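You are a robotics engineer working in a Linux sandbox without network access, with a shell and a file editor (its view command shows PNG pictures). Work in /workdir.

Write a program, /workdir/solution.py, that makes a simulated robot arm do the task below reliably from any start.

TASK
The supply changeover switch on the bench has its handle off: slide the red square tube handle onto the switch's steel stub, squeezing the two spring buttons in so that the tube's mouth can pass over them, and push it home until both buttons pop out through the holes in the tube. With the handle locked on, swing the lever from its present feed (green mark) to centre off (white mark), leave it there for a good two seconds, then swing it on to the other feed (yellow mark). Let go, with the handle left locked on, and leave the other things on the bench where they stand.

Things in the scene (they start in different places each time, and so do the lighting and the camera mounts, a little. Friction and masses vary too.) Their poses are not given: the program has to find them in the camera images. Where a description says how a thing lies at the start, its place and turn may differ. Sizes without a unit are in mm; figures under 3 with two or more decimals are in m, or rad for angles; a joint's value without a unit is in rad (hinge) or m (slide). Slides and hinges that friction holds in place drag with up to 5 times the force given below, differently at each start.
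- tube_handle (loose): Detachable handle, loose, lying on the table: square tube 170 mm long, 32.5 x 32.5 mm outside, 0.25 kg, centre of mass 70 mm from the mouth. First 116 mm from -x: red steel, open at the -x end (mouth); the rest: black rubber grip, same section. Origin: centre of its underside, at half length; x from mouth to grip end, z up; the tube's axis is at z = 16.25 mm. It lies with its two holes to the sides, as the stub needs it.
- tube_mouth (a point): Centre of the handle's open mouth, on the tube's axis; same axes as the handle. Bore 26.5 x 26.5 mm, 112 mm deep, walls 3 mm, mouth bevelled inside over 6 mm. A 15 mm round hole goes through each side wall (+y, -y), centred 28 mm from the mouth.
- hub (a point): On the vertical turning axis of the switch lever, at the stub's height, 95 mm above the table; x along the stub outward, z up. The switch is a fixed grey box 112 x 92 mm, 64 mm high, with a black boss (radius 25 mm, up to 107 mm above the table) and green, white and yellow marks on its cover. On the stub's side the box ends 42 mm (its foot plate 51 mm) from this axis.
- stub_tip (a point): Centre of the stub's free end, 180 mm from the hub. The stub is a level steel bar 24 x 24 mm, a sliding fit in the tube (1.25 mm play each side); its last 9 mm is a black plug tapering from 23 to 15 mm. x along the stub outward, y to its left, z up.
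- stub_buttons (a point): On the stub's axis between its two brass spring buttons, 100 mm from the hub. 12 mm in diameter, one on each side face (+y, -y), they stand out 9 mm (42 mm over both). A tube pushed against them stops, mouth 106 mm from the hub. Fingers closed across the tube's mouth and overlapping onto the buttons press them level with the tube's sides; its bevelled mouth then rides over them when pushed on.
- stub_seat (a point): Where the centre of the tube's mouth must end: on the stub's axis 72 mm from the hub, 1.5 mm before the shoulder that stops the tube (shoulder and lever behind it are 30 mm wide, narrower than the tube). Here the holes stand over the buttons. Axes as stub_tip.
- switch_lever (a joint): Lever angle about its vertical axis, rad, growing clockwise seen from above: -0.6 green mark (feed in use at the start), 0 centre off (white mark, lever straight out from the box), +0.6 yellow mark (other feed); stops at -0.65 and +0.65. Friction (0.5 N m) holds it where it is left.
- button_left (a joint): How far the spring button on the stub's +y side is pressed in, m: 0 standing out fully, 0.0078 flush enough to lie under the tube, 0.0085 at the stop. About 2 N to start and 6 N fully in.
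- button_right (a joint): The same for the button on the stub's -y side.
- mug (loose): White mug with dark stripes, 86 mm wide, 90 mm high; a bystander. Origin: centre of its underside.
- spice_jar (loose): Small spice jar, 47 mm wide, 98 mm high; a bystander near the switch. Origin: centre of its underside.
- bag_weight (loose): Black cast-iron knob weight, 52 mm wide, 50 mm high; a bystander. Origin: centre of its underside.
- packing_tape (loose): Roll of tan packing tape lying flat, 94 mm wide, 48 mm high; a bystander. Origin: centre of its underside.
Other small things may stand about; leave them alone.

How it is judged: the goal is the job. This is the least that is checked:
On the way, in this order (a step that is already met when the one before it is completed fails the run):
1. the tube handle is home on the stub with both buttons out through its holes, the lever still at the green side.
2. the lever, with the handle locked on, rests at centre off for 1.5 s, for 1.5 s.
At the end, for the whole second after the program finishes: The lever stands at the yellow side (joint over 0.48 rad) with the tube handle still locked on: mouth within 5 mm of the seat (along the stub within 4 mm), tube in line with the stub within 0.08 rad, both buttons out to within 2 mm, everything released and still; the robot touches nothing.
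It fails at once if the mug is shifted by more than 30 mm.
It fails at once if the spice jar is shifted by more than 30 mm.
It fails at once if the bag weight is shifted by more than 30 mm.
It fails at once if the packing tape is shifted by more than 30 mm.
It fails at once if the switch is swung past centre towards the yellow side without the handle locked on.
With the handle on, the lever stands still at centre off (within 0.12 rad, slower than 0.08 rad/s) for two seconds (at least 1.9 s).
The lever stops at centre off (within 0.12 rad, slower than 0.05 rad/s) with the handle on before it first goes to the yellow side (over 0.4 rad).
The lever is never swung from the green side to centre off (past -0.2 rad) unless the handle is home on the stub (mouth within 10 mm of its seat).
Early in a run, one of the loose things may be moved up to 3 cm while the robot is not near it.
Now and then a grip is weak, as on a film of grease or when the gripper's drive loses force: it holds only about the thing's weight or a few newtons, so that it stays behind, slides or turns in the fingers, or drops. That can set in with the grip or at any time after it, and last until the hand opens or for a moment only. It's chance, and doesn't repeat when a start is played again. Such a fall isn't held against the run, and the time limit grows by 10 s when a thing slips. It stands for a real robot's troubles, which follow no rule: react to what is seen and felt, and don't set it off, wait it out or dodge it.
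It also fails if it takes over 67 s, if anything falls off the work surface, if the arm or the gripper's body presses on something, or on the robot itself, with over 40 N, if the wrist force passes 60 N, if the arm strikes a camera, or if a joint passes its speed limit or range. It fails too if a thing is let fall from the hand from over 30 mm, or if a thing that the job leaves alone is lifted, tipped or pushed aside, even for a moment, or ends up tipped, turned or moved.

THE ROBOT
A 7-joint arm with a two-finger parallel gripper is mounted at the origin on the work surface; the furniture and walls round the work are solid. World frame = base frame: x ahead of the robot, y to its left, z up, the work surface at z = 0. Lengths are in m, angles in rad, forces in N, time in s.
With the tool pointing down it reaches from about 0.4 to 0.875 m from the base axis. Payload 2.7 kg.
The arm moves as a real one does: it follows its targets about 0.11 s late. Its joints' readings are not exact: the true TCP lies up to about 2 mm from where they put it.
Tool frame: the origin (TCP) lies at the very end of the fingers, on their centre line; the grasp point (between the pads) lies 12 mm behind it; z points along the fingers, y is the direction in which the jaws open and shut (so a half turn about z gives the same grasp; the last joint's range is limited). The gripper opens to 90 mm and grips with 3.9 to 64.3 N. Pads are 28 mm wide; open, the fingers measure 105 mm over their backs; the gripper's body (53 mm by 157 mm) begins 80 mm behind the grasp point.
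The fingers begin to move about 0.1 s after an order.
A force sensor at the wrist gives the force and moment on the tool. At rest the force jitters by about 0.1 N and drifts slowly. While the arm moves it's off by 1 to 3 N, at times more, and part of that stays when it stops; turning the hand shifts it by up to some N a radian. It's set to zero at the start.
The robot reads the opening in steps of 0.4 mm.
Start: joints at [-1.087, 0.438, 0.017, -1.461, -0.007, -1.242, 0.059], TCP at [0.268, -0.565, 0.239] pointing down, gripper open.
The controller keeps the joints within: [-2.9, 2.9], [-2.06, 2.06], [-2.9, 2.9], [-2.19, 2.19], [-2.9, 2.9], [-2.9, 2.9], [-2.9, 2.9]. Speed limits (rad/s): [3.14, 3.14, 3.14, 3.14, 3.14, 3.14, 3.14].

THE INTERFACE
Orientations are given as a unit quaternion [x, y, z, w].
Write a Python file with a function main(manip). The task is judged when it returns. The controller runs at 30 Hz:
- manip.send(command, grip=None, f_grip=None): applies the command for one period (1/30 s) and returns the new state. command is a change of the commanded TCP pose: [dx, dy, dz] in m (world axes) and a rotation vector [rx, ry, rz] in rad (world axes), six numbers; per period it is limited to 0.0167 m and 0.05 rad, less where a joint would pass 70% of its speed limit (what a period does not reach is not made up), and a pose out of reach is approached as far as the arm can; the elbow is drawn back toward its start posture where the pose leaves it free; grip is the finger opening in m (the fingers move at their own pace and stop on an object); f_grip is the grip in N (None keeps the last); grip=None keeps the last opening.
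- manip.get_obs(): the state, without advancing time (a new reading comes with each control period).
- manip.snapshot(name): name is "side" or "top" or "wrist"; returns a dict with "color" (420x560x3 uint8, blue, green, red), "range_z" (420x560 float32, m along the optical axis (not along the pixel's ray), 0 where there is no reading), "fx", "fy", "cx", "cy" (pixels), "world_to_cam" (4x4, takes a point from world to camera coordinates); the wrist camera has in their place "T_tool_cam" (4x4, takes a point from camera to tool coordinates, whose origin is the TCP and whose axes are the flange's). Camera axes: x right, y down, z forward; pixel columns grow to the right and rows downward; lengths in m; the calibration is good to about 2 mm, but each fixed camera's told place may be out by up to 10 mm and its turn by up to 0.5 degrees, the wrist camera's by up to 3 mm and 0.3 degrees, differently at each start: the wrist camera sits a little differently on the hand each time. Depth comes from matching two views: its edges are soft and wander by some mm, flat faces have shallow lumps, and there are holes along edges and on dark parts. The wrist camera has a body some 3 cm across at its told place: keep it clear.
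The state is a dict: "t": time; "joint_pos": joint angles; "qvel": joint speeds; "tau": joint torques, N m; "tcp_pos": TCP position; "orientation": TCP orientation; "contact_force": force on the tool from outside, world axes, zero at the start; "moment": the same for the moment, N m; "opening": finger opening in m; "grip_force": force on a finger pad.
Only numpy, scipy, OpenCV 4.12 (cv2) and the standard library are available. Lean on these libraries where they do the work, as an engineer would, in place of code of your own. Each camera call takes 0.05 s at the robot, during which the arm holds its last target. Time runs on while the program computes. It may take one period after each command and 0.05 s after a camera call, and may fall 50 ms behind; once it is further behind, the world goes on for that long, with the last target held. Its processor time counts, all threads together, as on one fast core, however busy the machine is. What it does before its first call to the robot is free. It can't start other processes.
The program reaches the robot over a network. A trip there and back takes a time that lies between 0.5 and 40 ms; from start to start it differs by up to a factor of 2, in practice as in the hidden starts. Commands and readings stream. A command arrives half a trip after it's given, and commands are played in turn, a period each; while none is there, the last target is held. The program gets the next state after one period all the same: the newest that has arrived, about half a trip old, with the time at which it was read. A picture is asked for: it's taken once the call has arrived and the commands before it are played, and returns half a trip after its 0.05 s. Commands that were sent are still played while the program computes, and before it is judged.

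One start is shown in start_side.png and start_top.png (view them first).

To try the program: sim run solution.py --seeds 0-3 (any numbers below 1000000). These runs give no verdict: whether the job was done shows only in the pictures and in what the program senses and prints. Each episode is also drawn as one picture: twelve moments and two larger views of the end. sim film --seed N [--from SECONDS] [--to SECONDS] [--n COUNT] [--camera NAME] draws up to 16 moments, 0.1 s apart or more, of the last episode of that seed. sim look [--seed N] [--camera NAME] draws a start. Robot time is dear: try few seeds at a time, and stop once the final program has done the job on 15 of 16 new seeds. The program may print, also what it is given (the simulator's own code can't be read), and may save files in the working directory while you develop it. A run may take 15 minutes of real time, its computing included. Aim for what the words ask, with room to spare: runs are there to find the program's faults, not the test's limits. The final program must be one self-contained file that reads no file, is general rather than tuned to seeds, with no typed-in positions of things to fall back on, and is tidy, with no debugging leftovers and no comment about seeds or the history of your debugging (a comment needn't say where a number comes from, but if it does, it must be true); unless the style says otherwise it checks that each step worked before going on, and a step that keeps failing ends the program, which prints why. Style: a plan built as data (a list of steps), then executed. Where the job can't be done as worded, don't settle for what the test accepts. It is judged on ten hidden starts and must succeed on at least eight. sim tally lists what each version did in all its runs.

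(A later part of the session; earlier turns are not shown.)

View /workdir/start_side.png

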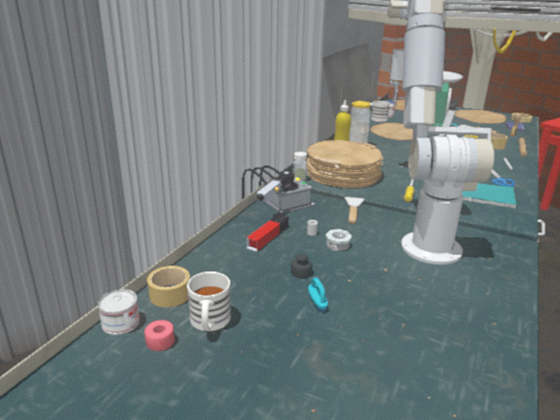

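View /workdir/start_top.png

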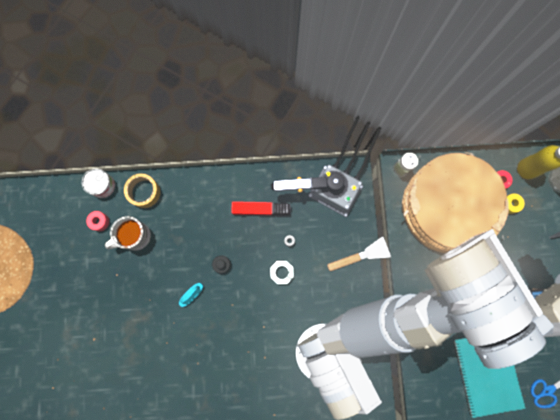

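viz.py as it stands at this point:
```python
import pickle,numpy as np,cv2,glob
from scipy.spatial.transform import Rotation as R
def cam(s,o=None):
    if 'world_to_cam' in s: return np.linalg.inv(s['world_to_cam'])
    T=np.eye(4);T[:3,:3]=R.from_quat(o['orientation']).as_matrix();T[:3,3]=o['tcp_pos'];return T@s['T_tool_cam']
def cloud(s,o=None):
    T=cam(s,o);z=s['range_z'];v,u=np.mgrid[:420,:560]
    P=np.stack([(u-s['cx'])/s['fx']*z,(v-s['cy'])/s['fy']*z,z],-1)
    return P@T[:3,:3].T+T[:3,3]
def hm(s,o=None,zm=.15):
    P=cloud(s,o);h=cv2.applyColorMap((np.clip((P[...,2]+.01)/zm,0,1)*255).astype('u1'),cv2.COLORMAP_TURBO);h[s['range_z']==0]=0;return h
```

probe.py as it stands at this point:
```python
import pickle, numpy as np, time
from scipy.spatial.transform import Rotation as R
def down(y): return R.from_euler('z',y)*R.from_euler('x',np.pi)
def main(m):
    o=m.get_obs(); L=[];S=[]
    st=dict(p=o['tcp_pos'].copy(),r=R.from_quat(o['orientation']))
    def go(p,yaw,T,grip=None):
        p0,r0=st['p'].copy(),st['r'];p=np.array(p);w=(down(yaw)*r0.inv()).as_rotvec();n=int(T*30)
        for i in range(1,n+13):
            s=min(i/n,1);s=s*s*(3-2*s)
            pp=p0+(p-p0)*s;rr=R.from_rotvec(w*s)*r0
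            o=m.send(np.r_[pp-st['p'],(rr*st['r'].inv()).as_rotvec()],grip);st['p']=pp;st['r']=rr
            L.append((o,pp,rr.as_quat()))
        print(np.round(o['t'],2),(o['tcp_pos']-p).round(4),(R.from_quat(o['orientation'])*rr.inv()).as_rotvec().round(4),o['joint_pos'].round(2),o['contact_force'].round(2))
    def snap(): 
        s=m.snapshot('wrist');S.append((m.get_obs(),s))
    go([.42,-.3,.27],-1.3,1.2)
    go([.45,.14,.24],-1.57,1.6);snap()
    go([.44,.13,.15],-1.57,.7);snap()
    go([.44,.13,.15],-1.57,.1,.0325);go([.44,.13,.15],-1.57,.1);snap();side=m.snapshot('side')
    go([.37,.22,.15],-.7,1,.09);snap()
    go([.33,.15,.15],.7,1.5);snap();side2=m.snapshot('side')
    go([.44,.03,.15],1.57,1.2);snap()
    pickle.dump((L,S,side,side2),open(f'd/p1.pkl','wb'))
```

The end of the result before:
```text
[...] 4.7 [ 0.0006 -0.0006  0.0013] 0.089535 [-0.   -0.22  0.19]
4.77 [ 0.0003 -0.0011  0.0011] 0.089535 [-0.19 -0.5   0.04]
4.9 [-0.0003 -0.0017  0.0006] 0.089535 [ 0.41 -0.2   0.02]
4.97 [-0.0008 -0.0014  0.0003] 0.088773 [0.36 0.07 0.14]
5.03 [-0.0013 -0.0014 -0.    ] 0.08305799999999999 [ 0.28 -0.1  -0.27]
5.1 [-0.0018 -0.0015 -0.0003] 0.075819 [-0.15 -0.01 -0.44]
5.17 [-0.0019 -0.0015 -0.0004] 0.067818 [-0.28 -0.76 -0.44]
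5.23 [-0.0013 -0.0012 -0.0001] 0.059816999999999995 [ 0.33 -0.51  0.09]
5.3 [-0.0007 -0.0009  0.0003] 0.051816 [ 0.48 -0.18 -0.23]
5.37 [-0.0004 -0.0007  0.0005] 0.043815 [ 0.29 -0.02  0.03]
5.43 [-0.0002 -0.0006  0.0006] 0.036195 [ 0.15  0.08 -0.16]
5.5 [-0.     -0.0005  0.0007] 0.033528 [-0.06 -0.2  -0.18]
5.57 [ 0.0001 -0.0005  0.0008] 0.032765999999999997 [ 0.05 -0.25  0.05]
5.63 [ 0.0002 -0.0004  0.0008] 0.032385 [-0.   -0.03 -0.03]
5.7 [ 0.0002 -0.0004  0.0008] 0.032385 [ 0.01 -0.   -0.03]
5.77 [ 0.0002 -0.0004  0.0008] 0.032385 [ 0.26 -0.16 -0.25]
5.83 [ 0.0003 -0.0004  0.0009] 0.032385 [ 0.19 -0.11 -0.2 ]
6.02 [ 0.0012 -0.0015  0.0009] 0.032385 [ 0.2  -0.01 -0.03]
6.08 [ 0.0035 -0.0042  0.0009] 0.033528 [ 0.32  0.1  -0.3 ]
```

```bash
cd /workdir; cat >> kin.py <<'E'
print('----')
I=np.tile(np.eye(3),(len(Q),1,1))
A=np.concatenate([I[:,:,2:]]+[Rs[i].as_matrix()[:,:,[0,2]] for i in (1,3,5)]+[Rs[2].as_matrix()[:,:,:2],Rs[4].as_matrix()[:,:,:2],Rs[0].as_matrix()[:,:,:2],Rs[6].as_matrix()[:,:,:2]],2).reshape(len(Q)*3,-1)
x=np.linalg.lstsq(A,P.ravel(),rcond=None);print(x[0].round(4),abs(A@x[0]-P.ravel()).max())
E
python3 kin.py | tail -3
```

```text
----
[ 0.2588 -0.      0.4993  0.      0.4342  0.      0.3317  0.     -0.0598
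  0.     -0.0437  0.      0.0707 -0.     -0.    ] 1.5300261058115439e-15
```

```bash
cd /workdir; python3 - <<'E'
s=open('probe.py').read()
i=s.index("    go([.42,-.3")
s=s[:i]+'''    go([.42,-.3,.27],-1.3,1.2)
    go([.42,.25,.16],-1.57,1.8)
    for y in(-2.1,-2.3,-2.45,-2.6,-2.75): go([.42,.25,.16],y,.6)
    go([.42,.25,.16],-2.75,.6)
    go([.42,.25,.16],-2.0,1)
    go([.30,.15,.16],-2.0,1)
    go([.42,.25,.16],-2.0,1)
'''
open('probe.py','w').write(s)
E
sim run probe.py --seeds 0
python3 -c "
from viz import *
L,S,a,b=pickle.load(open('d/p1.pkl','rb'))
im=np.zeros((800,1600,3),'u1')
for j,(o,s) in enumerate((S[1],S[2])):
  C=cloud(s,dict(orientation=[0,0,0,1],tcp_pos=np.zeros(3)))[s['range_z']>0];C=C[(C[:,2]<.005)&(C[:,0]>0.005)]
  u=(400+C[:,1]*4000).astype(int);v=(700+C[:,2]*4000).astype(int);k=(u>0)&(u<800)&(v>0)&(v<800)
  im[v[k],u[k]+800*j]=255
for z in range(0,160,20): cv2.line(im,(0,700-4*z),(1600,700-4*z),(0,90,0));cv2.putText(im,str(z),(0,700-4*z),0,.5,(0,255,0))
for x in range(0,1600,80): cv2.line(im,(x,0),(x,800),(0,90,0))
cv2.imwrite('m.png',im)"
```

View /workdir/m.png

```text
seed 0: ran (15.31 s)
  peaks (forces smoothed over 0.04 s; joint_speed as a share of its limit): {'wrist_N': 1.22, 'joint_speed': 0.43}
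  printed:
    1.6 [0.0018 0.0013 0.0018] [-0.0021 -0.0033  0.0037] [-0.6   0.2   0.06 -1.71 -0.01 -1.23  0.76] [ 0.09  0.56 -0.13]
    3.8 [ 0.0004 -0.0023  0.0013] [-0.0055 -0.0018  0.0006] [ 0.37  0.23  0.28 -1.96 -0.08 -0.96  2.26] [ 0.3  -0.2  -0.04]
    4.8 [ 0.0004 -0.0004  0.0009] [-0.0013  0.     -0.0012] [ 0.51  0.25  0.11 -1.93 -0.03 -0.96  2.74] [ 0.32 -0.35 -0.19]
    5.8 [0.0002 0.0001 0.0008] [-0.0005  0.0005  0.001 ] [ 0.67  0.28 -0.07 -1.9   0.02 -0.97  2.88] [ 0.51 -0.44 -0.15]
    6.8 [ 0.     -0.0002  0.0008] [-0.001   0.0016  0.0005] [ 0.95  0.36 -0.43 -1.84  0.18 -0.98  2.89] [ 0.39 -0.37  0.13]
    7.8 [ 0.0001 -0.0003  0.0008] [-0.0006  0.0017  0.0001] [ 1.15  0.47 -0.72 -1.79  0.36 -1.02  2.89] [ 0.79 -0.36 -0.17]
    8.8 [ 0.     -0.0003  0.0008] [-0.0006  0.0018  0.0002] [ 1.27  0.59 -0.94 -1.76  0.54 -1.07  2.9 ] [ 0.49 -0.72 -0.01]
    9.8 [ 0.     -0.0003  0.0008] [-0.0006  0.0018  0.0002] [ 1.27  0.59 -0.94 -1.76  0.54 -1.07  2.9 ] [ 0.44 -0.55 -0.16]
    11.2 [ 0.0003 -0.0003  0.001 ] [-0.0019  0.0011 -0.0003] [ 1.07  0.42 -0.6  -1.81  0.28 -1.    2.36] [ 0.28 -0.11 -0.26]
    12.6 [ 0.0002 -0.      0.0012] [-0.0001  0.0003  0.0004] [ 1.21  0.09 -0.65 -2.16  0.07 -0.91  2.52] [0.62 0.06 0.14]
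    14.0 [ 0.0013  0.0005 -0.0001] [-0.003   0.0012 -0.0005] [ 0.96  0.37 -0.44 -1.83  0.19 -0.98  2.44] [0.07 0.2  0.59]
seed 0 drawn, picture: /workdir/pics/film_4_0.png
1 run
```

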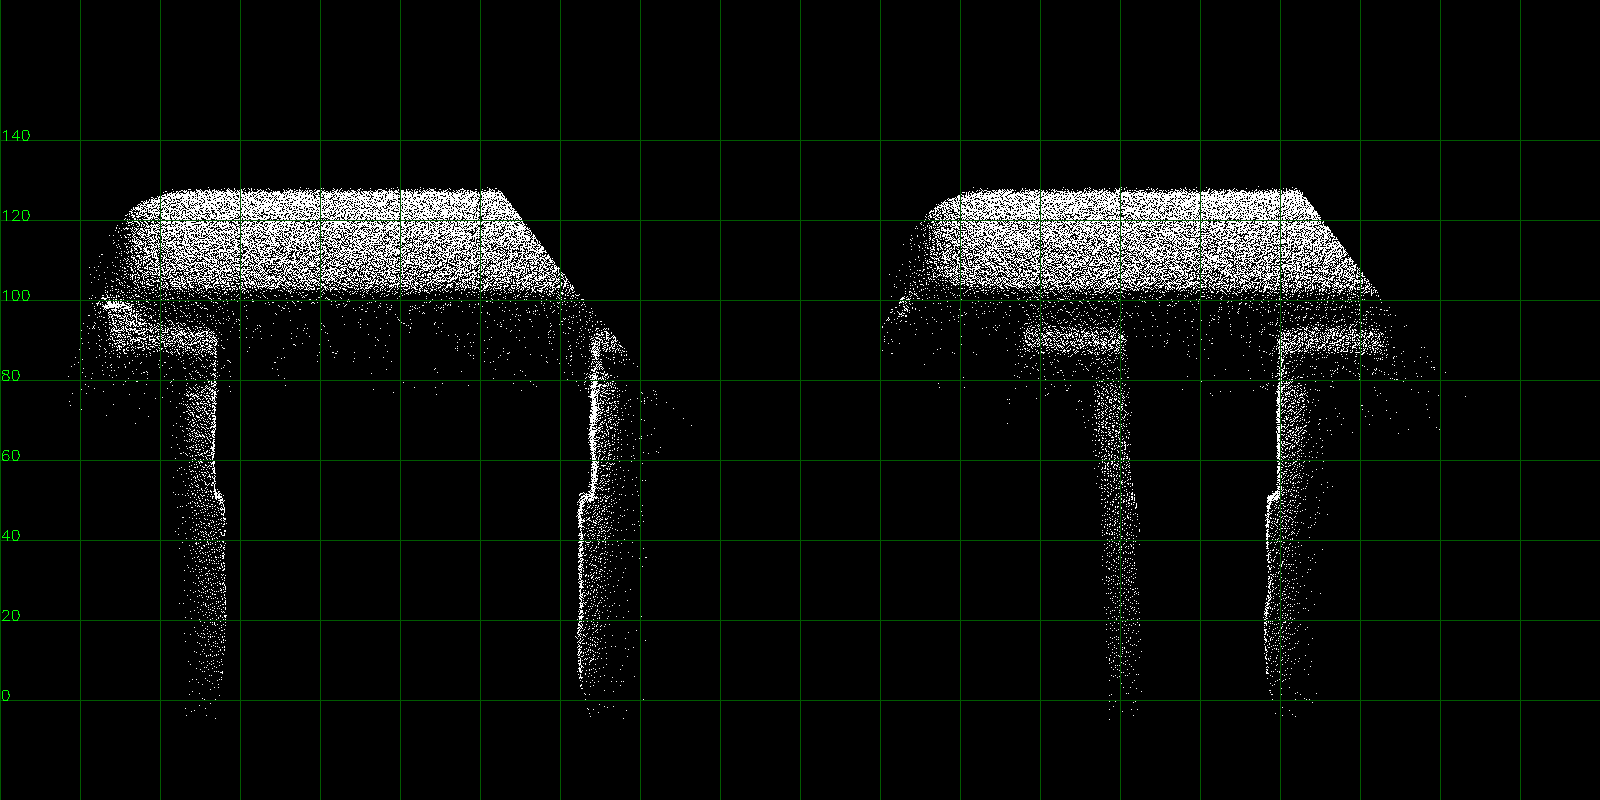

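```bash
cd /workdir; cat > solution.py <<'E'
"""Lock the tube handle onto the changeover switch, then swing it green -> off -> yellow.

The job is the list PLAN at the end of the file. Every step checks its own result and raises
StepFailed if it did not work; the plan says how to recover and where to resume.

Units are m, rad, N and s. A hand pose is [x, y, z, yaw, pitch] with the fingers pointing down:
yaw is the heading of the tool's x axis (the camera's side), pitch tips that axis downward.
"""
from dataclasses import dataclass
from functools import partial
from itertools import product
from typing import Callable, Optional

import cv2
import numpy as np
from scipy import ndimage, stats
from scipy.spatial.transform import Rotation

# Handle; distances along it count from the mouth.
TUBE_LENGTH, TUBE_RED, TUBE_SIDE = 0.170, 0.116, 0.0325
TUBE_BALANCE, TUBE_HOLE = 0.070, 0.028

# Switch; radii count from the hub.
AXIS_Z, STUB_TOP = 0.095, 0.107
R_TIP, R_BLOCKED, R_BUTTONS, R_SEAT, R_SHOULDER = 0.180, 0.106, 0.100, 0.072, 0.0705
BUTTON_REACH = 0.021
GREEN, OFF, YELLOW = -0.6, 0.0, 0.6

# Robot.
DT = 1 / 30
LAG_PERIODS = 5
JAWS_FULL, JAWS_STRADDLE, JAWS_PICK = 0.090, 0.064, 0.050
FIRM_GRIP, SWING_GRIP = 60.0, 35.0
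WRIST_EASY = 2.7          # beyond this the last joint needs the elbow's help
WRIST_OFFSET = 0.08       # last joint = bearing of the hand + this - yaw
INNER_REACH = 0.42

# Working positions.
LOOK_Z = 0.17
CARRY_Z = 0.145           # of the handle's axis
STRADDLE_Z = 0.084
FIRST_LIFT = 0.012
STANDOFF = 0.012
R_SWING = 0.205
OFF_DWELL = 2.5
UP = np.array([0.0, 0.0, 1.0])


class StepFailed(Exception):
    """A step did not have its effect; it may be tried again."""


class Hopeless(Exception):
    """The job cannot be finished from here."""


def require(condition, reason):
    if not condition:
        raise StepFailed(reason)


def wrap(angle):
    return (angle + np.pi) % (2 * np.pi) - np.pi


@dataclass(frozen=True)
class Frame:
    """A level frame: an origin on the table and the heading of its x axis."""
    x: float
    y: float
    yaw: float

    @property
    def axes(self):
        return Rotation.from_euler("z", self.yaw).as_matrix()

    @property
    def ahead(self):
        return self.axes[:, 0]

    def local(self, points):
        return (points - [self.x, self.y, 0.0]) @ self.axes

    def world(self, x, y=0.0, z=0.0):
        return self.axes @ [x, y, z] + [self.x, self.y, 0.0]

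    def moved(self, x=0.0, y=0.0, turn=0.0):
        return Frame(*self.world(x, y)[:2], self.yaw + turn)


def hand_rotation(yaw, pitch):
    return Rotation.from_euler("ZYX", [yaw, pitch, np.pi])


def wrist_angle(position, yaw):
    """About where the last joint stands for this hand position and yaw."""
    return np.arctan2(position[1], position[0]) + WRIST_OFFSET - yaw


def hand_pose(position, yaw, pitch=0.0):
    """A hand pose whose yaw is unwrapped to the turn that the last joint can make."""
    wrist = wrist_angle(position, yaw)
    return np.r_[position, yaw + wrist - wrap(wrist), pitch]


def eased(pose):
    """The nearest pose that keeps the last joint well inside its range."""
    wrist = wrist_angle(pose, pose[3])
    return pose + [0, 0, 0, wrist - np.clip(wrist, -WRIST_EASY, WRIST_EASY), 0]


def at_height(pose, z):
    return np.r_[pose[:2], z, pose[3:]]


@dataclass(frozen=True)
class Grasp:
    """Where the TCP is on the handle: behind the mouth, below the axis, and the hand's pitch."""
    back: float
    below: float
    pitch: float

    def pose(self, tube, axis_z):
        """Hand pose for a level handle; `tube` has its origin at the mouth, x pointing out of it."""
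        return hand_pose(tube.world(-self.back, 0.0, axis_z - self.below), tube.yaw, self.pitch)


# ---------------------------------------------------------------- arm

class Arm:
    """Cartesian motion, gripping and force guarding on top of manip.send."""

    def __init__(self, manip):
        self.manip = manip
        self.obs = manip.get_obs()
        yaw = Rotation.from_quat(self.obs["orientation"]).as_euler("ZYX")[0]
        self.target = hand_pose(self.obs["tcp_pos"], yaw)
        self.force_zero = np.zeros(3)

    @property
    def position(self):
        return self.obs["tcp_pos"]

    @property
    def force(self):
        return self.obs["contact_force"] - self.force_zero

    @property
    def on_tube(self):
        """Whether the jaws stand at the handle's width."""
        return abs(self.obs["opening"] - TUBE_SIDE) < 0.003

    def step_to(self, pose):
        turn = hand_rotation(*pose[3:]) * hand_rotation(*self.target[3:]).inv()
        self.obs = self.manip.send(np.r_[pose[:3] - self.target[:3], turn.as_rotvec()])
        self.target = np.array(pose)

    def shift(self, offset):
        self.step_to(self.target + np.r_[offset, 0, 0])

    def wait(self, periods):
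        for _ in range(periods):
            self.step_to(self.target)

    def tare(self):
        readings = []
        for _ in range(3):
            self.wait(1)
            readings.append(self.obs["contact_force"])
        self.force_zero = np.mean(readings, axis=0)

    def order_jaws(self, opening, force=None):
        self.obs = self.manip.send(np.zeros(6), grip=opening, f_grip=force)

    def open(self, opening):
        self.order_jaws(opening, FIRM_GRIP)
        for _ in range(40):
            if abs(self.obs["opening"] - opening) < 0.003:
                return
            self.wait(1)
        raise StepFailed("the jaws do not open")

    def close(self, force):
        self.order_jaws(0.0, force)
        openings = []
        while len(openings) < 9 or (np.ptp(openings[-4:]) > 0.0005 and len(openings) < 45):
            self.wait(1)
            openings.append(self.obs["opening"])

    @staticmethod
    def profile(cruise_time, ramp_time=0.3):
        """Progress 0..1 per period: steady speed with rounded ramps at both ends."""
        ramp = np.hanning(int(min(ramp_time, cruise_time + 0.1) / DT) + 2)[1:-1]
        speed = np.convolve(np.ones(int(cruise_time / DT) + 1), ramp)
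        return np.cumsum(speed) / speed.sum()

    def move(self, goal, speed=0.38, turn_speed=1.35, max_force=20.0, carrying=False):
        """Move straight to `goal`; back off and fail on a collision, stop and fail on a drop."""
        start, way = self.target, goal - self.target
        cruise = max(np.linalg.norm(way[:3]) / speed, np.linalg.norm(way[3:]) / turn_speed)
        trail = [start]
        for progress in self.profile(cruise, 0.25 + speed / 2):
            self.step_to(start + progress * way)
            trail.append(self.target)
            if np.linalg.norm(self.force) > max_force:
                for pose in trail[:-2 * LAG_PERIODS:-1]:
                    self.step_to(pose)
                raise StepFailed("the hand met something on its way")
            require(not carrying or self.obs["opening"] > TUBE_SIDE / 2, "the handle fell")

    def settle(self, tolerance=0.0007):
        """In free space: trim out the tracking error until the hand stands at its target."""
        self.wait(LAG_PERIODS)
        for _ in range(30):
            error = self.target[:3] - self.position
            turn = (hand_rotation(*self.target[3:])
                    * Rotation.from_quat(self.obs["orientation"]).inv()).as_rotvec()
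            if np.linalg.norm(error) < tolerance and np.linalg.norm(turn) < 8 * tolerance:
                return
            self.obs = self.manip.send(0.12 * np.r_[error, turn])
        require(np.linalg.norm(error) < 0.004 and np.linalg.norm(turn) < 0.03,
                "the arm cannot reach its target")

    def rise(self, z):
        if self.target[2] < z - 0.001:
            self.move(at_height(self.target, z), speed=0.25, max_force=35.0)

    def give_way(self, held_axis):
        """One period's yielding to the force across `held_axis`."""
        across = self.force - (self.force @ held_axis) * held_axis
        excess = across - np.clip(across, -2.5, 2.5)
        return np.clip(0.0005 * excess, -0.012, 0.012) * DT

    def push(self, direction, distance, speed, max_force):
        """Advance, yielding sideways, until `distance` is covered (True) or blocked (False).

        The speed falls as the resistance grows; `speed` maps the way covered to the free speed.
        """
        start, pressing = self.position, 0
        for _ in range(240):
            covered = (self.position - start) @ direction
            load = -(self.force @ direction) / max_force
            pressing = pressing + 1 if load > 0.75 else 0
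            if covered >= distance:
                return True
            if pressing >= 5 or np.linalg.norm(self.force) > 45.0:
                break
            advance = speed(covered) * np.clip(1.0 - load, -1.0, 1.0) * DT
            self.shift(advance * direction + self.give_way(direction))
        return False

    def unload(self):
        """Yield until the hand no longer strains against what it holds."""
        for _ in range(20):
            if np.abs(self.force).max() < 4.0:
                return
            self.shift(2 * self.give_way(np.zeros(3)))


# ---------------------------------------------------------------- seeing

class View:
    """One picture as world points, with heights counted from the table seen in it."""

    def __init__(self, shot, camera_to_world):
        depth = shot["range_z"]
        rows, columns = np.indices(depth.shape, dtype=np.float32)
        rays = np.dstack([(columns - shot["cx"]) / shot["fx"], (rows - shot["cy"]) / shot["fy"],
                          np.ones_like(depth)])
        self.rays = cv2.transform(rays, camera_to_world[:3, :3])
        self.eye = camera_to_world[:3, 3].copy()
        self.points = self.rays * depth[..., None] + self.eye.astype(np.float32)
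        self.valid = depth > 0
        self.level_table()
        self.height = np.where(self.valid, self.points[..., 2], np.nan)
        hue, saturation, value = cv2.split(cv2.cvtColor(shot["color"], cv2.COLOR_BGR2HSV))
        self.red = ((hue < 8) | (hue > 174)) & (saturation > 110) & (value > 60)
        self.brass = (hue > 13) & (hue < 33) & (saturation > 70) & (value > 80)

    def level_table(self):
        sample = self.points[::5, ::5][self.valid[::5, ::5]]
        terms = np.c_[sample[:, :2], np.ones(len(sample))]
        plane = np.zeros(3)
        for band in (0.025, 0.010, 0.005):
            on_table = np.abs(sample[:, 2] - terms @ plane) < band
            require(on_table.sum() > 100, "the table is not in view")
            plane = np.linalg.lstsq(terms[on_table], sample[on_table, 2], rcond=None)[0]
        self.points[..., 2] -= self.points[..., :2] @ plane[:2] + plane[2]
        self.eye[2] -= self.eye[:2] @ plane[:2] + plane[2]

    def between(self, low, high):
        return (self.height > low) & (self.height < high)

    def on_plane(self, mask, z):
        """Where the rays of the masked pixels meet the level plane at height z."""
        rays = self.rays[mask]
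        return self.eye + rays * ((z - self.eye[2]) / rays[:, 2:])

    def obstacles(self):
        """Points that stand up from the table, without the smeared ones along depth edges."""
        height = cv2.medianBlur(np.nan_to_num(self.height), 3)
        jump = cv2.morphologyEx(height, cv2.MORPH_GRADIENT, np.ones((3, 3), np.uint8))
        return self.points[self.between(0.006, 0.14) & (jump < 0.012)]


def blobs(mask, min_pixels):
    """Masks of the connected parts of `mask`, bridging pinholes."""
    closed = cv2.morphologyEx(mask.astype(np.uint8), cv2.MORPH_CLOSE, np.ones((3, 3), np.uint8))
    count, labels, sizes, _ = cv2.connectedComponentsWithStats(closed)
    return [(labels == i) & mask for i in range(1, count) if sizes[i, cv2.CC_STAT_AREA] >= min_pixels]


def bounding_bar(points):
    """Centre frame (x along the long side), length and width of the tightest rectangle."""
    centre, (length, width), degrees = cv2.minAreaRect(points[:, :2].astype(np.float32))
    if width > length:
        length, width, degrees = width, length, degrees + 90
    return Frame(*centre, np.radians(degrees)), length, width


def find_lever(view):
    """Rough lever frame (origin at the hub, x outward): a raised bar with the box at one end."""
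    cover = view.points[view.between(0.05, 0.078)]
    found = []
    for blob in blobs(view.between(0.088, 0.125), 150):
        points = view.points[blob]
        _, length, width = bounding_bar(points)
        if not (0.16 < length < 0.25 and width < 0.08):
            continue
        dx, dy, x, y = cv2.fitLine(points[:, :2].copy(), cv2.DIST_L2, 0, 0.01, 0.01).ravel()
        for turn in (0.0, np.pi):
            axis = Frame(x, y, wrap(np.arctan2(dy, dx) + turn))
            lever = axis.moved(axis.local(points)[:, 0].min() + 0.025)
            found.append((np.sum(np.hypot(*lever.local(cover)[:, :2].T) < 0.07), lever))
    require(found, "the switch is not in view")
    return max(found, key=lambda item: item[0])[1]


def refine_lever(view, lever):
    """The lever frame fitted to a close view: the axis from the top face, the hub from the buttons."""
    top = view.points[view.between(STUB_TOP - 0.005, STUB_TOP + 0.009)]
    for half_width in (0.045, 0.024):
        x, y, _ = lever.local(top).T
        middles = []
        for r in np.arange(0.03, R_TIP - 0.01, 0.005):
            across = y[(np.abs(x - r) < 0.0025) & (np.abs(y) < half_width)]
            if len(across) > 30 and np.ptp(across) > 0.018:
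                middles.append((r, np.percentile(across, [10, 90]).mean()))
        require(len(middles) > 10, "the stub is not in view")
        radii, offsets = np.transpose(middles)
        slope, offset = stats.theilslopes(offsets, radii, method="joint")[:2]
        lever = lever.moved(0.0, offset, np.arctan(slope))
    seen = [button[:, 0].mean() for button in find_buttons(view, lever) if len(button)]
    return lever.moved(np.mean(seen) - R_BUTTONS) if seen else lever


def find_buttons(view, lever):
    """For each side of the stub, the points of its button in the lever frame (none if hidden)."""
    points = lever.local(view.on_plane(view.brass & ~view.between(-1.0, 0.004), AXIS_Z + 0.002))
    buttons = []
    for side in (1, -1):
        x, y = points[:, 0], side * points[:, 1]
        near = points[(np.abs(x - R_BUTTONS) < 0.035) & (y > 0.017) & (y < 0.026)]
        if len(near):
            near = near[np.abs(near[:, 0] - np.median(near[:, 0])) < 0.009]
        buttons.append(near if len(near) >= 12 else near[:0])
    return buttons


def mouth_radius(view, lever):
    """How far from the hub the mouth of the handle on the stub is, or None if it is not there."""
    mask = view.red & view.between(STUB_TOP - 0.006, STUB_TOP + 0.015)
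    x, y, _ = lever.local(view.on_plane(mask, AXIS_Z + TUBE_SIDE / 2)).T
    x = x[np.abs(y) < 0.01]
    return np.percentile(x, 0.5) if len(x) > 300 else None


def find_tube(view):
    """Frame of the handle lying on the table (origin at the mouth, x pointing out of it)."""
    top = view.between(TUBE_SIDE - 0.009, TUBE_SIDE + 0.012)
    kinds = [view.on_plane(mask, TUBE_SIDE)
             for mask in (top & view.red, top & ~view.red, view.between(-0.02, 0.012))]
    edges = np.arange(-250, 251) * 0.001
    red_bins, all_bins = round(TUBE_RED * 1000), round(TUBE_LENGTH * 1000)
    mouths = np.arange(all_bins, len(edges))
    found = []
    for blob in blobs(top & view.red, 80):
        bar, length, width = bounding_bar(view.on_plane(blob, TUBE_SIDE))
        if not (0.022 < width < 0.044 and 1.4 * width < length < 0.135):
            continue
        for axis in (bar, bar.moved(turn=np.pi)):
            strips = [p[np.abs(p[:, 1]) < 0.011, 0] for p in map(axis.local, kinds)]
            red, dark, table = (np.r_[0, np.cumsum(np.histogram(x, edges)[0])] for x in strips)
            score = (red[mouths] - red[mouths - red_bins]
                     + 0.5 * (dark[mouths - red_bins] - dark[mouths - all_bins])
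                     - (table[mouths] - table[mouths - all_bins]))
            best = mouths[score >= 0.995 * score.max()]
            if len(best):
                found.append((score.max(), axis.moved(edges[best].mean())))
    require(found, "the handle is not to be seen lying on the table")
    return max(found, key=lambda item: item[0])[1]


def measure_grasp(view, pose, expected):
    """The grasp as the wrist camera sees it, with the hand at `pose` and the handle about level."""
    hand = Frame(pose[0], pose[1], pose[3])
    top_z = pose[2] + expected.below + TUBE_SIDE / 2
    x, y, z = hand.local(view.points[view.red & view.between(top_z - 0.02, top_z + 0.02)]).T
    face = np.abs(y) < 0.011
    require(face.sum() > 1000, "the handle is not in the hand")
    rear, front = np.percentile(x[face], [0.5, 99.5])
    face &= (x > rear + 0.004) & (x < front - 0.004)
    line = np.c_[x[face], z[face]].astype(np.float32)
    dx, dz, x0, z0 = cv2.fitLine(line * 1000, cv2.DIST_HUBER, 0, 0.01, 0.001).ravel()
    tilt = np.arctan(dz / dx)
    mouth_x = front if expected.back < 0.1 else rear + TUBE_RED
    mouth_z = z0 / 1000 + (mouth_x - x0 / 1000) * np.tan(tilt) - TUBE_SIDE / 2 - pose[2]
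    grasp = Grasp(mouth_x * np.cos(tilt) + mouth_z * np.sin(tilt),
                  mouth_z * np.cos(tilt) - mouth_x * np.sin(tilt), pose[4] + tilt)
    require(abs(tilt) < 0.1 and abs(grasp.below - expected.below) < 0.006
            and abs(grasp.back - expected.back) < 0.012, "the handle has slipped in the fingers")
    on_face = np.abs(z - z0 / 1000 - (x - x0 / 1000) * np.tan(tilt)) < 0.003
    at_hole, beside = (np.sum(on_face & (np.hypot(x - mouth_x + back, y) < 0.005))
                       for back in (TUBE_HOLE, TUBE_HOLE + 0.02))
    return grasp, at_hole < 0.3 * beside


def camera_side_error(shot, opening):
    """How far the wrist camera's told place is out along the jaws, from the two open pads."""
    rows, columns = np.nonzero(shot["range_z"])
    z = shot["range_z"][rows, columns]
    points = np.c_[(columns - shot["cx"]) / shot["fx"] * z, (rows - shot["cy"]) / shot["fy"] * z, z]
    x, y, z = (points @ shot["T_tool_cam"][:3, :3].T + shot["T_tool_cam"][:3, 3]).T
    pad = (np.abs(x) < 0.008) & (z > -0.042) & (z < -0.012)
    faces = [y[pad & (np.abs(y - side * opening / 2) < 0.007)] for side in (1, -1)]
    require(min(map(len, faces)) > 30, "the wrist camera does not see the pads")
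    return np.mean([np.median(face) for face in faces])


# ---------------------------------------------------------------- choosing the grasp

def box_points(*spans):
    """A lattice of points, about 6 mm apart, that fills a box."""
    axes = [np.linspace(low, high, int((high - low) / 0.006) + 2) for low, high in spans]
    return np.stack(np.meshgrid(*axes), axis=-1).reshape(-1, 3)


def hand_points():
    """Fingers, their carriages and the underside of the body, in the tool frame."""
    inner = JAWS_PICK / 2
    half = np.vstack([box_points((-0.014, 0.014), (inner, inner + 0.009), (-0.086, 0.0)),
                      box_points((-0.016, 0.016), (inner, inner + 0.028), (-0.087, -0.086)),
                      box_points((-0.027, 0.027), (0.0, 0.079), (-0.104, -0.092))])
    return np.vstack([half, half * [1, -1, 1]])


class Clearance:
    """Distance to the nearest obstacle round the handle; obstacles reach down to the table."""
    CELL = 0.003
    CORNER = np.array([-0.25, -0.15, 0.0])
    SHAPE = (110, 100, 45)

    def __init__(self, points):
        cells = np.round((points - self.CORNER) / self.CELL).astype(int)
        cells = cells[np.all((cells[:, :2] >= 0) & (cells[:, :2] < self.SHAPE[:2]), axis=1)]
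        tops = np.full(self.SHAPE[:2], -1)
        np.maximum.at(tops, (cells[:, 0], cells[:, 1]), cells[:, 2])
        tops[0, 0] = 0      # the distance transform needs at least one obstacle
        free = np.arange(self.SHAPE[2]) > tops[..., None]
        self.distance = ndimage.distance_transform_edt(free) * self.CELL

    def __call__(self, points):
        cells = np.clip(np.round((points - self.CORNER) / self.CELL), 0, np.subtract(self.SHAPE, 1))
        return self.distance[tuple(cells.astype(int).T)].min()


def plan_pick(obstacles, tube, lever):
    """The best grasp, and the level shift (world axes) that brings the handle out from under the stub."""
    local = tube.local(obstacles)
    own = ((np.abs(local[:, 0] + TUBE_LENGTH / 2) < TUBE_LENGTH / 2 + 0.005)
           & (np.abs(local[:, 1]) < TUBE_SIDE / 2 + 0.005) & (local[:, 2] < TUBE_SIDE + 0.01))
    r, across, z = lever.local(obstacles).T
    overhang = (r > 0.06) & (r < R_TIP + 0.02) & (np.abs(across) < 0.035) & (z > 0.075)
    clearance = Clearance(local[~own])

    hand, choices = hand_points(), []
    for pitch in (0.0, -0.2, 0.2, -0.4, 0.4):
        shape = hand_rotation(0.0, pitch).apply(hand)
        for back, tcp_z in product(np.arange(0.04, 0.136, 0.005), (0.008, 0.012, 0.016, 0.020)):
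            placed = shape + [-back, 0.0, tcp_z]
            if placed[:, 2].min() < 0.006:
                continue
            room = clearance(placed)
            cramped = max(0.0, INNER_REACH - np.linalg.norm(tube.world(-back)))
            merit = (min(room, 0.008) + 0.3 * min(room, 0.014) - 0.06 * abs(back - TUBE_BALANCE)
                     - 0.2 * tcp_z - 0.006 * abs(pitch) - 0.15 * cramped)
            choices.append((merit, room, Grasp(back, TUBE_SIDE / 2 - tcp_z, pitch), placed))
    _, room, grasp, placed = max(choices, key=lambda choice: choice[0])
    require(room > 0.002, "there is no room for the fingers beside the handle")

    raised = box_points((-TUBE_LENGTH, 0.0), (-TUBE_SIDE / 2, TUBE_SIDE / 2), (FIRST_LIFT, FIRST_LIFT))
    stub = local[overhang]
    if not len(stub) or (overhead := Clearance(stub))(raised) >= 0.008:
        return grasp, np.zeros(3)
    beside, choices = Clearance(local[~own & ~overhang]), []
    for length, angle in product(np.arange(0.01, 0.11, 0.01), np.arange(16) * np.pi / 8):
        shift = length * np.array([np.cos(angle), np.sin(angle), 0.0])
        if overhead(raised + shift) >= 0.01:
            room = min(min(beside(raised + k * shift), clearance(placed + FIRST_LIFT * UP + k * shift))
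                       for k in (0.25, 0.5, 0.75, 1.0))
            cramped = max(0.0, INNER_REACH - np.linalg.norm(tube.world(shift[0] - grasp.back, shift[1])))
            choices.append((min(room, 0.012) - 0.05 * length - 0.1 * cramped, room, shift))
    require(choices, "the handle cannot be brought out from under the stub")
    _, room, shift = max(choices, key=lambda choice: choice[0])
    require(room > 0.002, "the handle cannot be brought out from under the stub")
    return grasp, tube.axes @ shift


# ---------------------------------------------------------------- the steps

class Job:
    """The robot, what it has found out so far, and the steps of the job."""

    def __init__(self, manip):
        self.manip = manip
        self.arm = Arm(manip)
        self.home = self.arm.target
        self.camera_error = 0.0
        self.lever = None         # Frame: origin at the hub, x outward along the stub
        self.off_yaw = None       # the lever's heading at centre off
        self.tube = None          # Frame of the handle's last known place on the table
        self.grasp = None
        self.way_out = None       # shift that brings the handle out from under the stub
        self.mouth = None         # radius of the handle's mouth once it is on the stub

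    # Looking

    def top_view(self):
        shot = self.manip.snapshot("top")
        return View(shot, np.linalg.inv(shot["world_to_cam"]))

    def wrist_view(self):
        shot = self.manip.snapshot("wrist")
        obs = self.manip.get_obs()
        tool = np.eye(4)
        tool[:3, :3] = Rotation.from_quat(obs["orientation"]).as_matrix()
        tool[:3, 3] = obs["tcp_pos"] - self.camera_error * tool[:3, 1]
        return View(shot, tool @ shot["T_tool_cam"])

    def look_from(self, pose):
        self.arm.rise(STUB_TOP + 0.025)
        self.arm.move(pose)
        self.arm.settle(0.002)
        return self.wrist_view()

    def look_at_lever(self, facing_hub=True, z=LOOK_Z):
        """Put the wrist camera straight over the buttons and update the lever's frame."""
        yaw = self.lever.yaw + (np.pi if facing_hub else 0.0)
        camera = Frame(*self.lever.world(R_BUTTONS)[:2], yaw)
        view = self.look_from(hand_pose(camera.world(-0.065, -0.025, z), yaw))
        self.lever = refine_lever(view, self.lever)
        return view

    def lever_angle(self, yaw=None):
        return wrap(self.off_yaw - (self.lever.yaw if yaw is None else yaw))

    def check_grasp(self):
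        pose = np.r_[self.arm.position, self.arm.target[3:]]
        require(self.arm.on_tube, "the handle is not in the hand")
        grasp, holes_up = measure_grasp(self.wrist_view(), pose, self.grasp)
        if holes_up:
            self.put_back()
            raise Hopeless("the handle has rolled over and lies with its holes up")
        return grasp

    # Finding things

    def survey(self):
        self.camera_error = camera_side_error(self.manip.snapshot("wrist"), self.arm.obs["opening"])
        view = self.top_view()
        self.lever, self.tube = find_lever(view), find_tube(view)

    def measure_switch(self):
        view = self.look_at_lever()
        require(all(map(len, find_buttons(view, self.lever))), "the stub's buttons are not in view")
        if self.off_yaw is None:
            self.off_yaw = self.lever.yaw + GREEN

    def search_handle(self):
        """Find a lost handle: from above where the hand is, else with the arm out of the top view."""
        try:
            return find_tube(self.look_from(np.r_[self.arm.target[:2], 0.30, self.arm.target[3], 0.0]))
        except StepFailed:
            self.arm.move(self.home)
            self.arm.settle(0.003)
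            return find_tube(self.top_view())

    def measure_handle(self):
        self.arm.order_jaws(JAWS_FULL)
        rough, self.tube = self.tube or self.search_handle(), None
        view = self.look_from(eased(hand_pose(rough.world(-0.11, 0.0, LOOK_Z), rough.yaw)))
        self.arm.order_jaws(JAWS_PICK)
        self.tube = find_tube(view)
        self.grasp, self.way_out = plan_pick(view.obstacles(), self.tube, self.lever)

    # Bringing the handle to the stub

    def pick_up(self):
        arm = self.arm
        pose = self.grasp.pose(self.tube, TUBE_SIDE / 2)
        above = at_height(pose, STUB_TOP + 0.02)
        if abs(above[3] - arm.target[3]) > np.pi:
            arm.move(eased(above))
        arm.move(above, turn_speed=0.5)
        arm.settle(0.002)
        arm.tare()
        arm.move(at_height(pose, 0.05), speed=0.2, max_force=10.0)
        arm.settle(0.001)
        arm.move(pose, speed=0.08, max_force=10.0)
        arm.wait(2)
        arm.close(FIRM_GRIP)
        require(arm.on_tube, "the jaws did not close on the handle")
        arm.move(pose + np.r_[FIRST_LIFT * UP, 0, 0], speed=0.06, max_force=35.0)
        if self.way_out.any():
            arm.move(arm.target + np.r_[self.way_out, 0, 0], speed=0.1, carrying=True)
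            self.tube = Frame(*(self.tube.world(0.0) + self.way_out)[:2], self.tube.yaw)
        arm.wait(LAG_PERIODS)
        self.check_grasp()

    def before_stub(self, axis_z):
        """Hand pose that holds the mouth just off the stub's tip."""
        return self.grasp.pose(self.lever.moved(R_TIP + STANDOFF, turn=np.pi), axis_z)

    def carry(self):
        arm = self.arm
        goal = self.before_stub(CARRY_Z)
        arm.move(at_height(arm.target, goal[2]), speed=0.25, carrying=True)
        arm.move(goal, speed=0.25, carrying=True)
        arm.wait(LAG_PERIODS)
        self.check_grasp()

    def line_up(self):
        arm = self.arm
        arm.move(self.before_stub(AXIS_Z), speed=0.12, max_force=12.0, carrying=True)
        arm.settle(0.001)
        self.grasp = self.check_grasp()
        arm.move(self.before_stub(AXIS_Z), speed=0.05, turn_speed=0.3)
        arm.settle()

    def put_back(self):
        """Lay a handle that is still in the jaws back where it was picked up, and let go."""
        arm = self.arm
        if arm.obs["opening"] < TUBE_SIDE / 2:
            arm.wait(10)
            self.tube = None
            return
        pose = self.grasp.pose(self.tube, TUBE_SIDE / 2)
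        if np.linalg.norm(arm.target[:2] - pose[:2]) > 0.005 and arm.target[2] > 0.05:
            arm.rise(CARRY_Z)
            arm.move(eased(at_height(pose, CARRY_Z)), speed=0.25)
            arm.move(at_height(pose, CARRY_Z), turn_speed=0.5)
        arm.push(-UP, arm.position[2] - pose[2] - 0.002, lambda _: 0.05, 16.0)
        arm.open(JAWS_PICK)

    # Locking it on

    def slide_to_buttons(self):
        """Push the held handle along the stub to the buttons; note where its mouth ends up."""
        arm = self.arm
        distance = self.lever.local(arm.position)[0] - self.grasp.back - R_BLOCKED

        def speed(covered):
            radius = R_BLOCKED + distance - covered
            return 0.06 if R_BLOCKED + 0.018 < radius < R_TIP - 0.012 else 0.02

        arm.tare()
        arm.push(-self.lever.ahead, distance + 0.004, speed, 12.0)
        arm.unload()
        arm.wait(2)
        self.mouth = mouth_radius(self.wrist_view(), self.lever)

    def slide_on(self):
        arm = self.arm
        start = arm.target
        self.slide_to_buttons()
        if self.mouth is None or self.mouth > R_TIP - 0.035:
            arm.move(start, speed=0.08, max_force=35.0)
            raise StepFailed("the handle did not go onto the stub")
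        arm.open(JAWS_STRADDLE)
        self.note_handle(self.wrist_view())

    def note_handle(self, view):
        """Update the lever's frame and the mouth's radius from a view of the handle on the stub."""
        self.lever = refine_lever(view, self.lever)
        self.mouth = mouth_radius(view, self.lever)
        if self.mouth is None:
            raise Hopeless("the handle has come off the stub")

    def straddle(self, radius, facing_hub=True):
        """Bring the open jaws round the lever at this radius."""
        arm = self.arm
        yaw = self.lever.yaw + (np.pi if facing_hub else 0.0)
        pose = hand_pose(self.lever.world(radius, 0.0, STRADDLE_Z), yaw)
        arm.open(JAWS_STRADDLE)
        if arm.target[2] > STUB_TOP:
            arm.move(at_height(pose, arm.target[2]))
        arm.move(pose, speed=0.15, max_force=15.0)
        arm.settle()
        arm.tare()

    def push_home(self):
        """Squeeze mouth and buttons together, push to the shoulder, ease back to the seat, let go."""
        arm = self.arm
        if self.mouth > R_BLOCKED + 0.005:
            self.grasp = Grasp(TUBE_BALANCE, AXIS_Z - STRADDLE_Z, 0.0)
            self.straddle(self.mouth + self.grasp.back)
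            arm.close(FIRM_GRIP)
            self.slide_to_buttons()
            arm.open(JAWS_STRADDLE)
            self.note_handle(self.wrist_view())
            require(self.mouth < R_BLOCKED + 0.005, "the handle stops short of the buttons")
        self.straddle(self.mouth)
        arm.close(FIRM_GRIP)
        inward = -self.lever.ahead
        distance = self.mouth - R_SHOULDER
        arm.push(inward, distance + 0.002, lambda covered: 0.03 if covered < distance - 0.008 else 0.015, 32.0)
        arm.push(-inward, R_SEAT - R_SHOULDER, lambda _: 0.012, 8.0)
        arm.unload()
        arm.open(JAWS_STRADDLE)

    def check_locked(self, facing_hub=True):
        view = self.look_at_lever(facing_hub, z=STUB_TOP + 0.03)
        self.note_handle(view)
        require(abs(self.mouth - R_SEAT) < 0.0035, f"the mouth is {self.mouth * 1000:.0f} mm from the hub")
        for button in find_buttons(view, self.lever):
            require(len(button) and np.abs(button[:, 1]).max() > BUTTON_REACH - 0.002,
                    "a button has not popped out")

    # Working the switch

    def take_handle(self):
        if not self.arm.on_tube:
            self.straddle(R_SWING, facing_hub=False)
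            self.arm.close(SWING_GRIP)
        require(self.arm.on_tube, "the jaws did not close on the handle's grip")

    def swing(self, angle):
        """Carry the grip round the hub, yielding along the lever and vertically."""
        arm = self.arm
        self.take_handle()
        for _ in range(3):
            turn = self.lever_angle() - angle
            done = 0.0
            for progress in Arm.profile(abs(turn) / 0.5, 0.5):
                offset = self.lever.local(arm.target[:3])
                increment = turn * (progress - done)
                self.lever, done = self.lever.moved(turn=increment), progress
                position = self.lever.world(*offset) + arm.give_way(self.lever.axes[:, 1])
                arm.step_to(np.r_[position, arm.target[3] + increment, 0.0])
                require(np.linalg.norm(arm.force) < 35.0, "the lever resists too much")
            arm.wait(LAG_PERIODS + 2)
            x, y, _ = self.lever.local(arm.position)
            self.lever = self.lever.moved(turn=np.arctan2(y, x))
            require(arm.on_tube, "the jaws were forced open")
            if abs(self.lever_angle() - angle) < 0.03:
                return
        raise StepFailed("the lever does not reach its mark")

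    def dwell(self):
        """Hold on until the hand, and so the lever, has stood still for the whole dwell."""
        arm = self.arm
        trail, still_since = [arm.position] * 3, arm.obs["t"]
        deadline = still_since + 2 * OFF_DWELL
        while arm.obs["t"] - still_since < OFF_DWELL:
            arm.wait(1)
            trail.append(arm.position)
            if np.linalg.norm(trail[-1] - trail[-4]) / (3 * DT) > 0.03 * R_SWING:
                still_since = arm.obs["t"]
            require(arm.obs["t"] < deadline, "the lever does not come to rest")

    def let_go(self):
        self.arm.unload()
        self.arm.open(JAWS_STRADDLE)
        self.check_locked(facing_hub=False)

    def check_finished(self):
        self.let_go()
        require(abs(self.lever_angle() - YELLOW) < 0.06, "the lever is not at the yellow mark")


# ---------------------------------------------------------------- the plan

@dataclass(frozen=True)
class Step:
    name: str
    action: Callable
    recover: Optional[Callable] = None    # run after a failure
    resume: Optional[str] = None          # step to go on from after a failure; default: this one
    tries: int = 3


PLAN = [
    Step("survey the bench", Job.survey),
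    Step("measure the switch", Job.measure_switch),
    Step("measure the handle", Job.measure_handle),
    Step("pick the handle up", Job.pick_up, Job.put_back, "measure the handle"),
    Step("carry it to the stub", Job.carry, Job.put_back, "measure the handle"),
    Step("line it up", Job.line_up, Job.put_back, "measure the handle"),
    Step("slide it on", Job.slide_on, Job.put_back, "measure the switch"),
    Step("squeeze and push home", Job.push_home),
    Step("check the lock", Job.check_locked, resume="squeeze and push home"),
    Step("swing to centre off", partial(Job.swing, angle=OFF), Job.let_go),
    Step("rest at centre off", Job.dwell, resume="swing to centre off"),
    Step("swing to yellow", partial(Job.swing, angle=YELLOW), Job.let_go),
    Step("let go and check", Job.check_finished, resume="swing to yellow"),
]


def execute(plan, job):
    names = [step.name for step in plan]
    failures = dict.fromkeys(names, 0)
    index = 0
    while index < len(plan):
        step = plan[index]
        print(f"{job.arm.obs['t']:5.1f} s  {step.name}")
        try:
            step.action(job)
            index += 1
        except StepFailed as failure:
            print(f"         failed: {failure}")
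            failures[step.name] += 1
            if step.recover:
                try:
                    step.recover(job)
                except StepFailed as trouble:
                    print(f"         while recovering: {trouble}")
            if failures[step.name] >= step.tries:
                raise Hopeless(f"'{step.name}' keeps failing: {failure}") from failure
            index = names.index(step.resume or step.name)


def main(manip):
    job = Job(manip)
    try:
        execute(PLAN, job)
    except Hopeless as reason:
        print(f"Stopped: {reason}")
    else:
        print(f"Done: handle locked on, lever at {job.lever_angle():+.2f} rad.")
E
cat > devtail.py <<'E'

import pickle as _pk, time as _tm, traceback as _tb
_main=main
class _Rec:
    def __init__(s,m): s.m=m;s.L=[];s.S=[];s.job=None
    def get_obs(s): return s.m.get_obs()
    def send(s,c,grip=None,f_grip=None):
        o=s.m.send(c,grip=grip,f_grip=f_grip);s.L.append((o,np.array(c),s.job.arm.target.copy()));return o
    def snapshot(s,n):
        x=s.m.snapshot(n);s.S.append((n,x,s.m.get_obs(),s.job.lever,s.job.grasp,s.job.camera_error));return x
def _spy(name,fmt):
    f=globals()[name]
    def g(*a,**k):
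        r=f(*a,**k);print('            .',name,fmt(r));return r
    globals()[name]=g
_F=lambda r:f'{r.x:.4f} {r.y:.4f} {r.yaw:.3f}'
_G=lambda g:f'{g.back:.4f} {g.below:.4f} {g.pitch:.3f}'
for _n in('find_lever','refine_lever','find_tube'):_spy(_n,_F)
_spy('plan_pick',lambda r:_G(r[0])+str(r[1].round(3)));_spy('measure_grasp',lambda r:_G(r[0]));_spy('mouth_radius',lambda r:r and round(r,4));_spy('camera_side_error',lambda r:round(r,4))
_init=Job.__init__
def _i(s,m): m.job=s;_init(s,m)
Job.__init__=_i
def main(m):
    r=_Rec(m)
    try:_main(r)
    except Exception: print(_tb.format_exc())
    q=np.array([l[0]['joint_pos'] for l in r.L]) if r.L else np.zeros((1,7))
    fn=f'd/r_{int(_tm.time()*1000)%10**9}.pkl';print('max|q|',abs(q).max(0).round(3),fn)
    S=[(n,x,o,l and (l.x,l.y,l.yaw),g and (g.back,g.below,g.pitch),e) for n,x,o,l,g,e in r.S]
    _pk.dump((r.L,S),open(fn,'wb'))
E
cat > off.py <<'E'
from solution import *
import pickle,glob,time
def view(s,o,e=0):
    if 'world_to_cam' in s: return View(s,np.linalg.inv(s['world_to_cam']))
    T=np.eye(4);T[:3,:3]=Rotation.from_quat(o['orientation']).as_matrix();T[:3,3]=o['tcp_pos']-e*T[:3,1];return View(s,T@s['T_tool_cam'])
E
python3 -c "
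from off import *
for f in sorted(glob.glob('d/p0*')):
    o,S=pickle.load(open(f,'rb'));t=time.time();v=view(S['top'],o);l=find_lever(v);print(l,find_tube(v),camera_side_error(S['wrist'],o['opening']),time.time()-t)
e=camera_side_error(S['wrist'],o['opening'])
L,S,a,b=pickle.load(open('d/p1.pkl','rb'))
for o,s in S:
    t=time.time();v=view(s,o,e)
    try: k=refine_lever(v,l);print(k,[len(b) for b in find_buttons(v,k)],time.time()-t)
    except StepFailed as x:print(x)
    try: tb=find_tube(v);print('   ',tb,time.time()-t);print('   ',plan_pick(v.obstacles(),tb,l),time.time()-t)
    except StepFailed as x:print(x)
"
```

```text
Frame(x=np.float64(0.4248865923699977), y=np.float64(0.032049607499153324), yaw=np.float32(1.3900096)) Frame(x=np.float64(0.42398898733710083), y=np.float64(0.14228196684797567), yaw=np.float64(5.115695099810063)) -0.0022136164218501744 0.06336569786071777
Frame(x=np.float64(0.4429601201182466), y=np.float64(-0.03710455334803957), yaw=np.float32(1.5229981)) Frame(x=np.float64(0.47480023818916245), y=np.float64(0.1565865102778947), yaw=np.float64(5.339804233439921)) 0.0004893354952647117 0.031050682067871094
Frame(x=np.float64(0.4418609390059626), y=np.float64(-0.037229960658334914), yaw=np.float64(1.5293301217939645)) [57, 61] 0.018362760543823242
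    Frame(x=np.float64(0.47343646812406137), y=np.float64(0.15600808895073823), yaw=np.float64(5.392284419301995)) 0.025202512741088867
    (Grasp(back=np.float64(0.07499999999999998), below=0.00825, pitch=0.0), array([0., 0., 0.])) 0.12268185615539551
Frame(x=np.float64(0.44029633810539476), y=np.float64(-0.03747107795577211), yaw=np.float64(1.5266674701853575)) [108, 111] 0.01327061653137207
    Frame(x=np.float64(0.4693507256696762), y=np.float64(0.1542915786018579), yaw=np.float64(5.371708370666852)) 0.019932985305786133
    (Grasp(back=np.float64(0.06999999999999998), below=0.00825, pitch=0.0), array([-0.00612579,  0.00790409,  0.        ])) 0.14746475219726562
Frame(x=np.float64(0.44026116616946903), y=np.float64(-0.03703535987942583), yaw=np.float64(1.5250971186017266)) [102, 116] 0.011652946472167969
    Frame(x=np.float64(0.4698490852399274), y=np.float64(0.1547783089965386), yaw=np.float64(5.364664043267483)) 0.018816232681274414
    (Grasp(back=np.float64(0.13499999999999995), below=-0.00375, pitch=0.0), array([0., 0., 0.])) 0.0901951789855957
the stub is not in view
    Frame(x=np.float64(0.474420745899748), y=np.float64(0.14090217517816797), yaw=np.float64(5.403410973178291)) 0.016151905059814453
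    (Grasp(back=np.float64(0.06999999999999998), below=0.00825, pitch=0.0), array([ 0.019911  , -0.00188472,  0.        ])) 0.1316835880279541
Frame(x=np.float64(0.43833399039861154), y=np.float64(-0.036445590130313), yaw=np.float64(1.5317304039543822)) [116, 124] 0.01051950454711914
    Frame(x=np.float64(0.47364782953716733), y=np.float64(0.13943261312746102), yaw=np.float64(5.402944121039201)) 0.022261381149291992
    (Grasp(back=np.float64(0.08499999999999998), below=0.00825, pitch=0.0), array([-0.04977529,  0.00473504,  0.        ])) 0.14246344566345215
Frame(x=np.float64(0.43905832585983323), y=np.float64(-0.039235383813421704), yaw=np.float64(1.5231489831053935)) [93, 103] 0.012768268585205078
    Frame(x=np.float64(0.4730626596610441), y=np.float64(0.13656704133357386), yaw=np.float64(5.391069951265892)) 0.021094322204589844
    (Grasp(back=np.float64(0.06999999999999998), below=0.00825, pitch=0.0), array([0.04310219, 0.0790076 , 0.        ])) 0.13477849960327148
```

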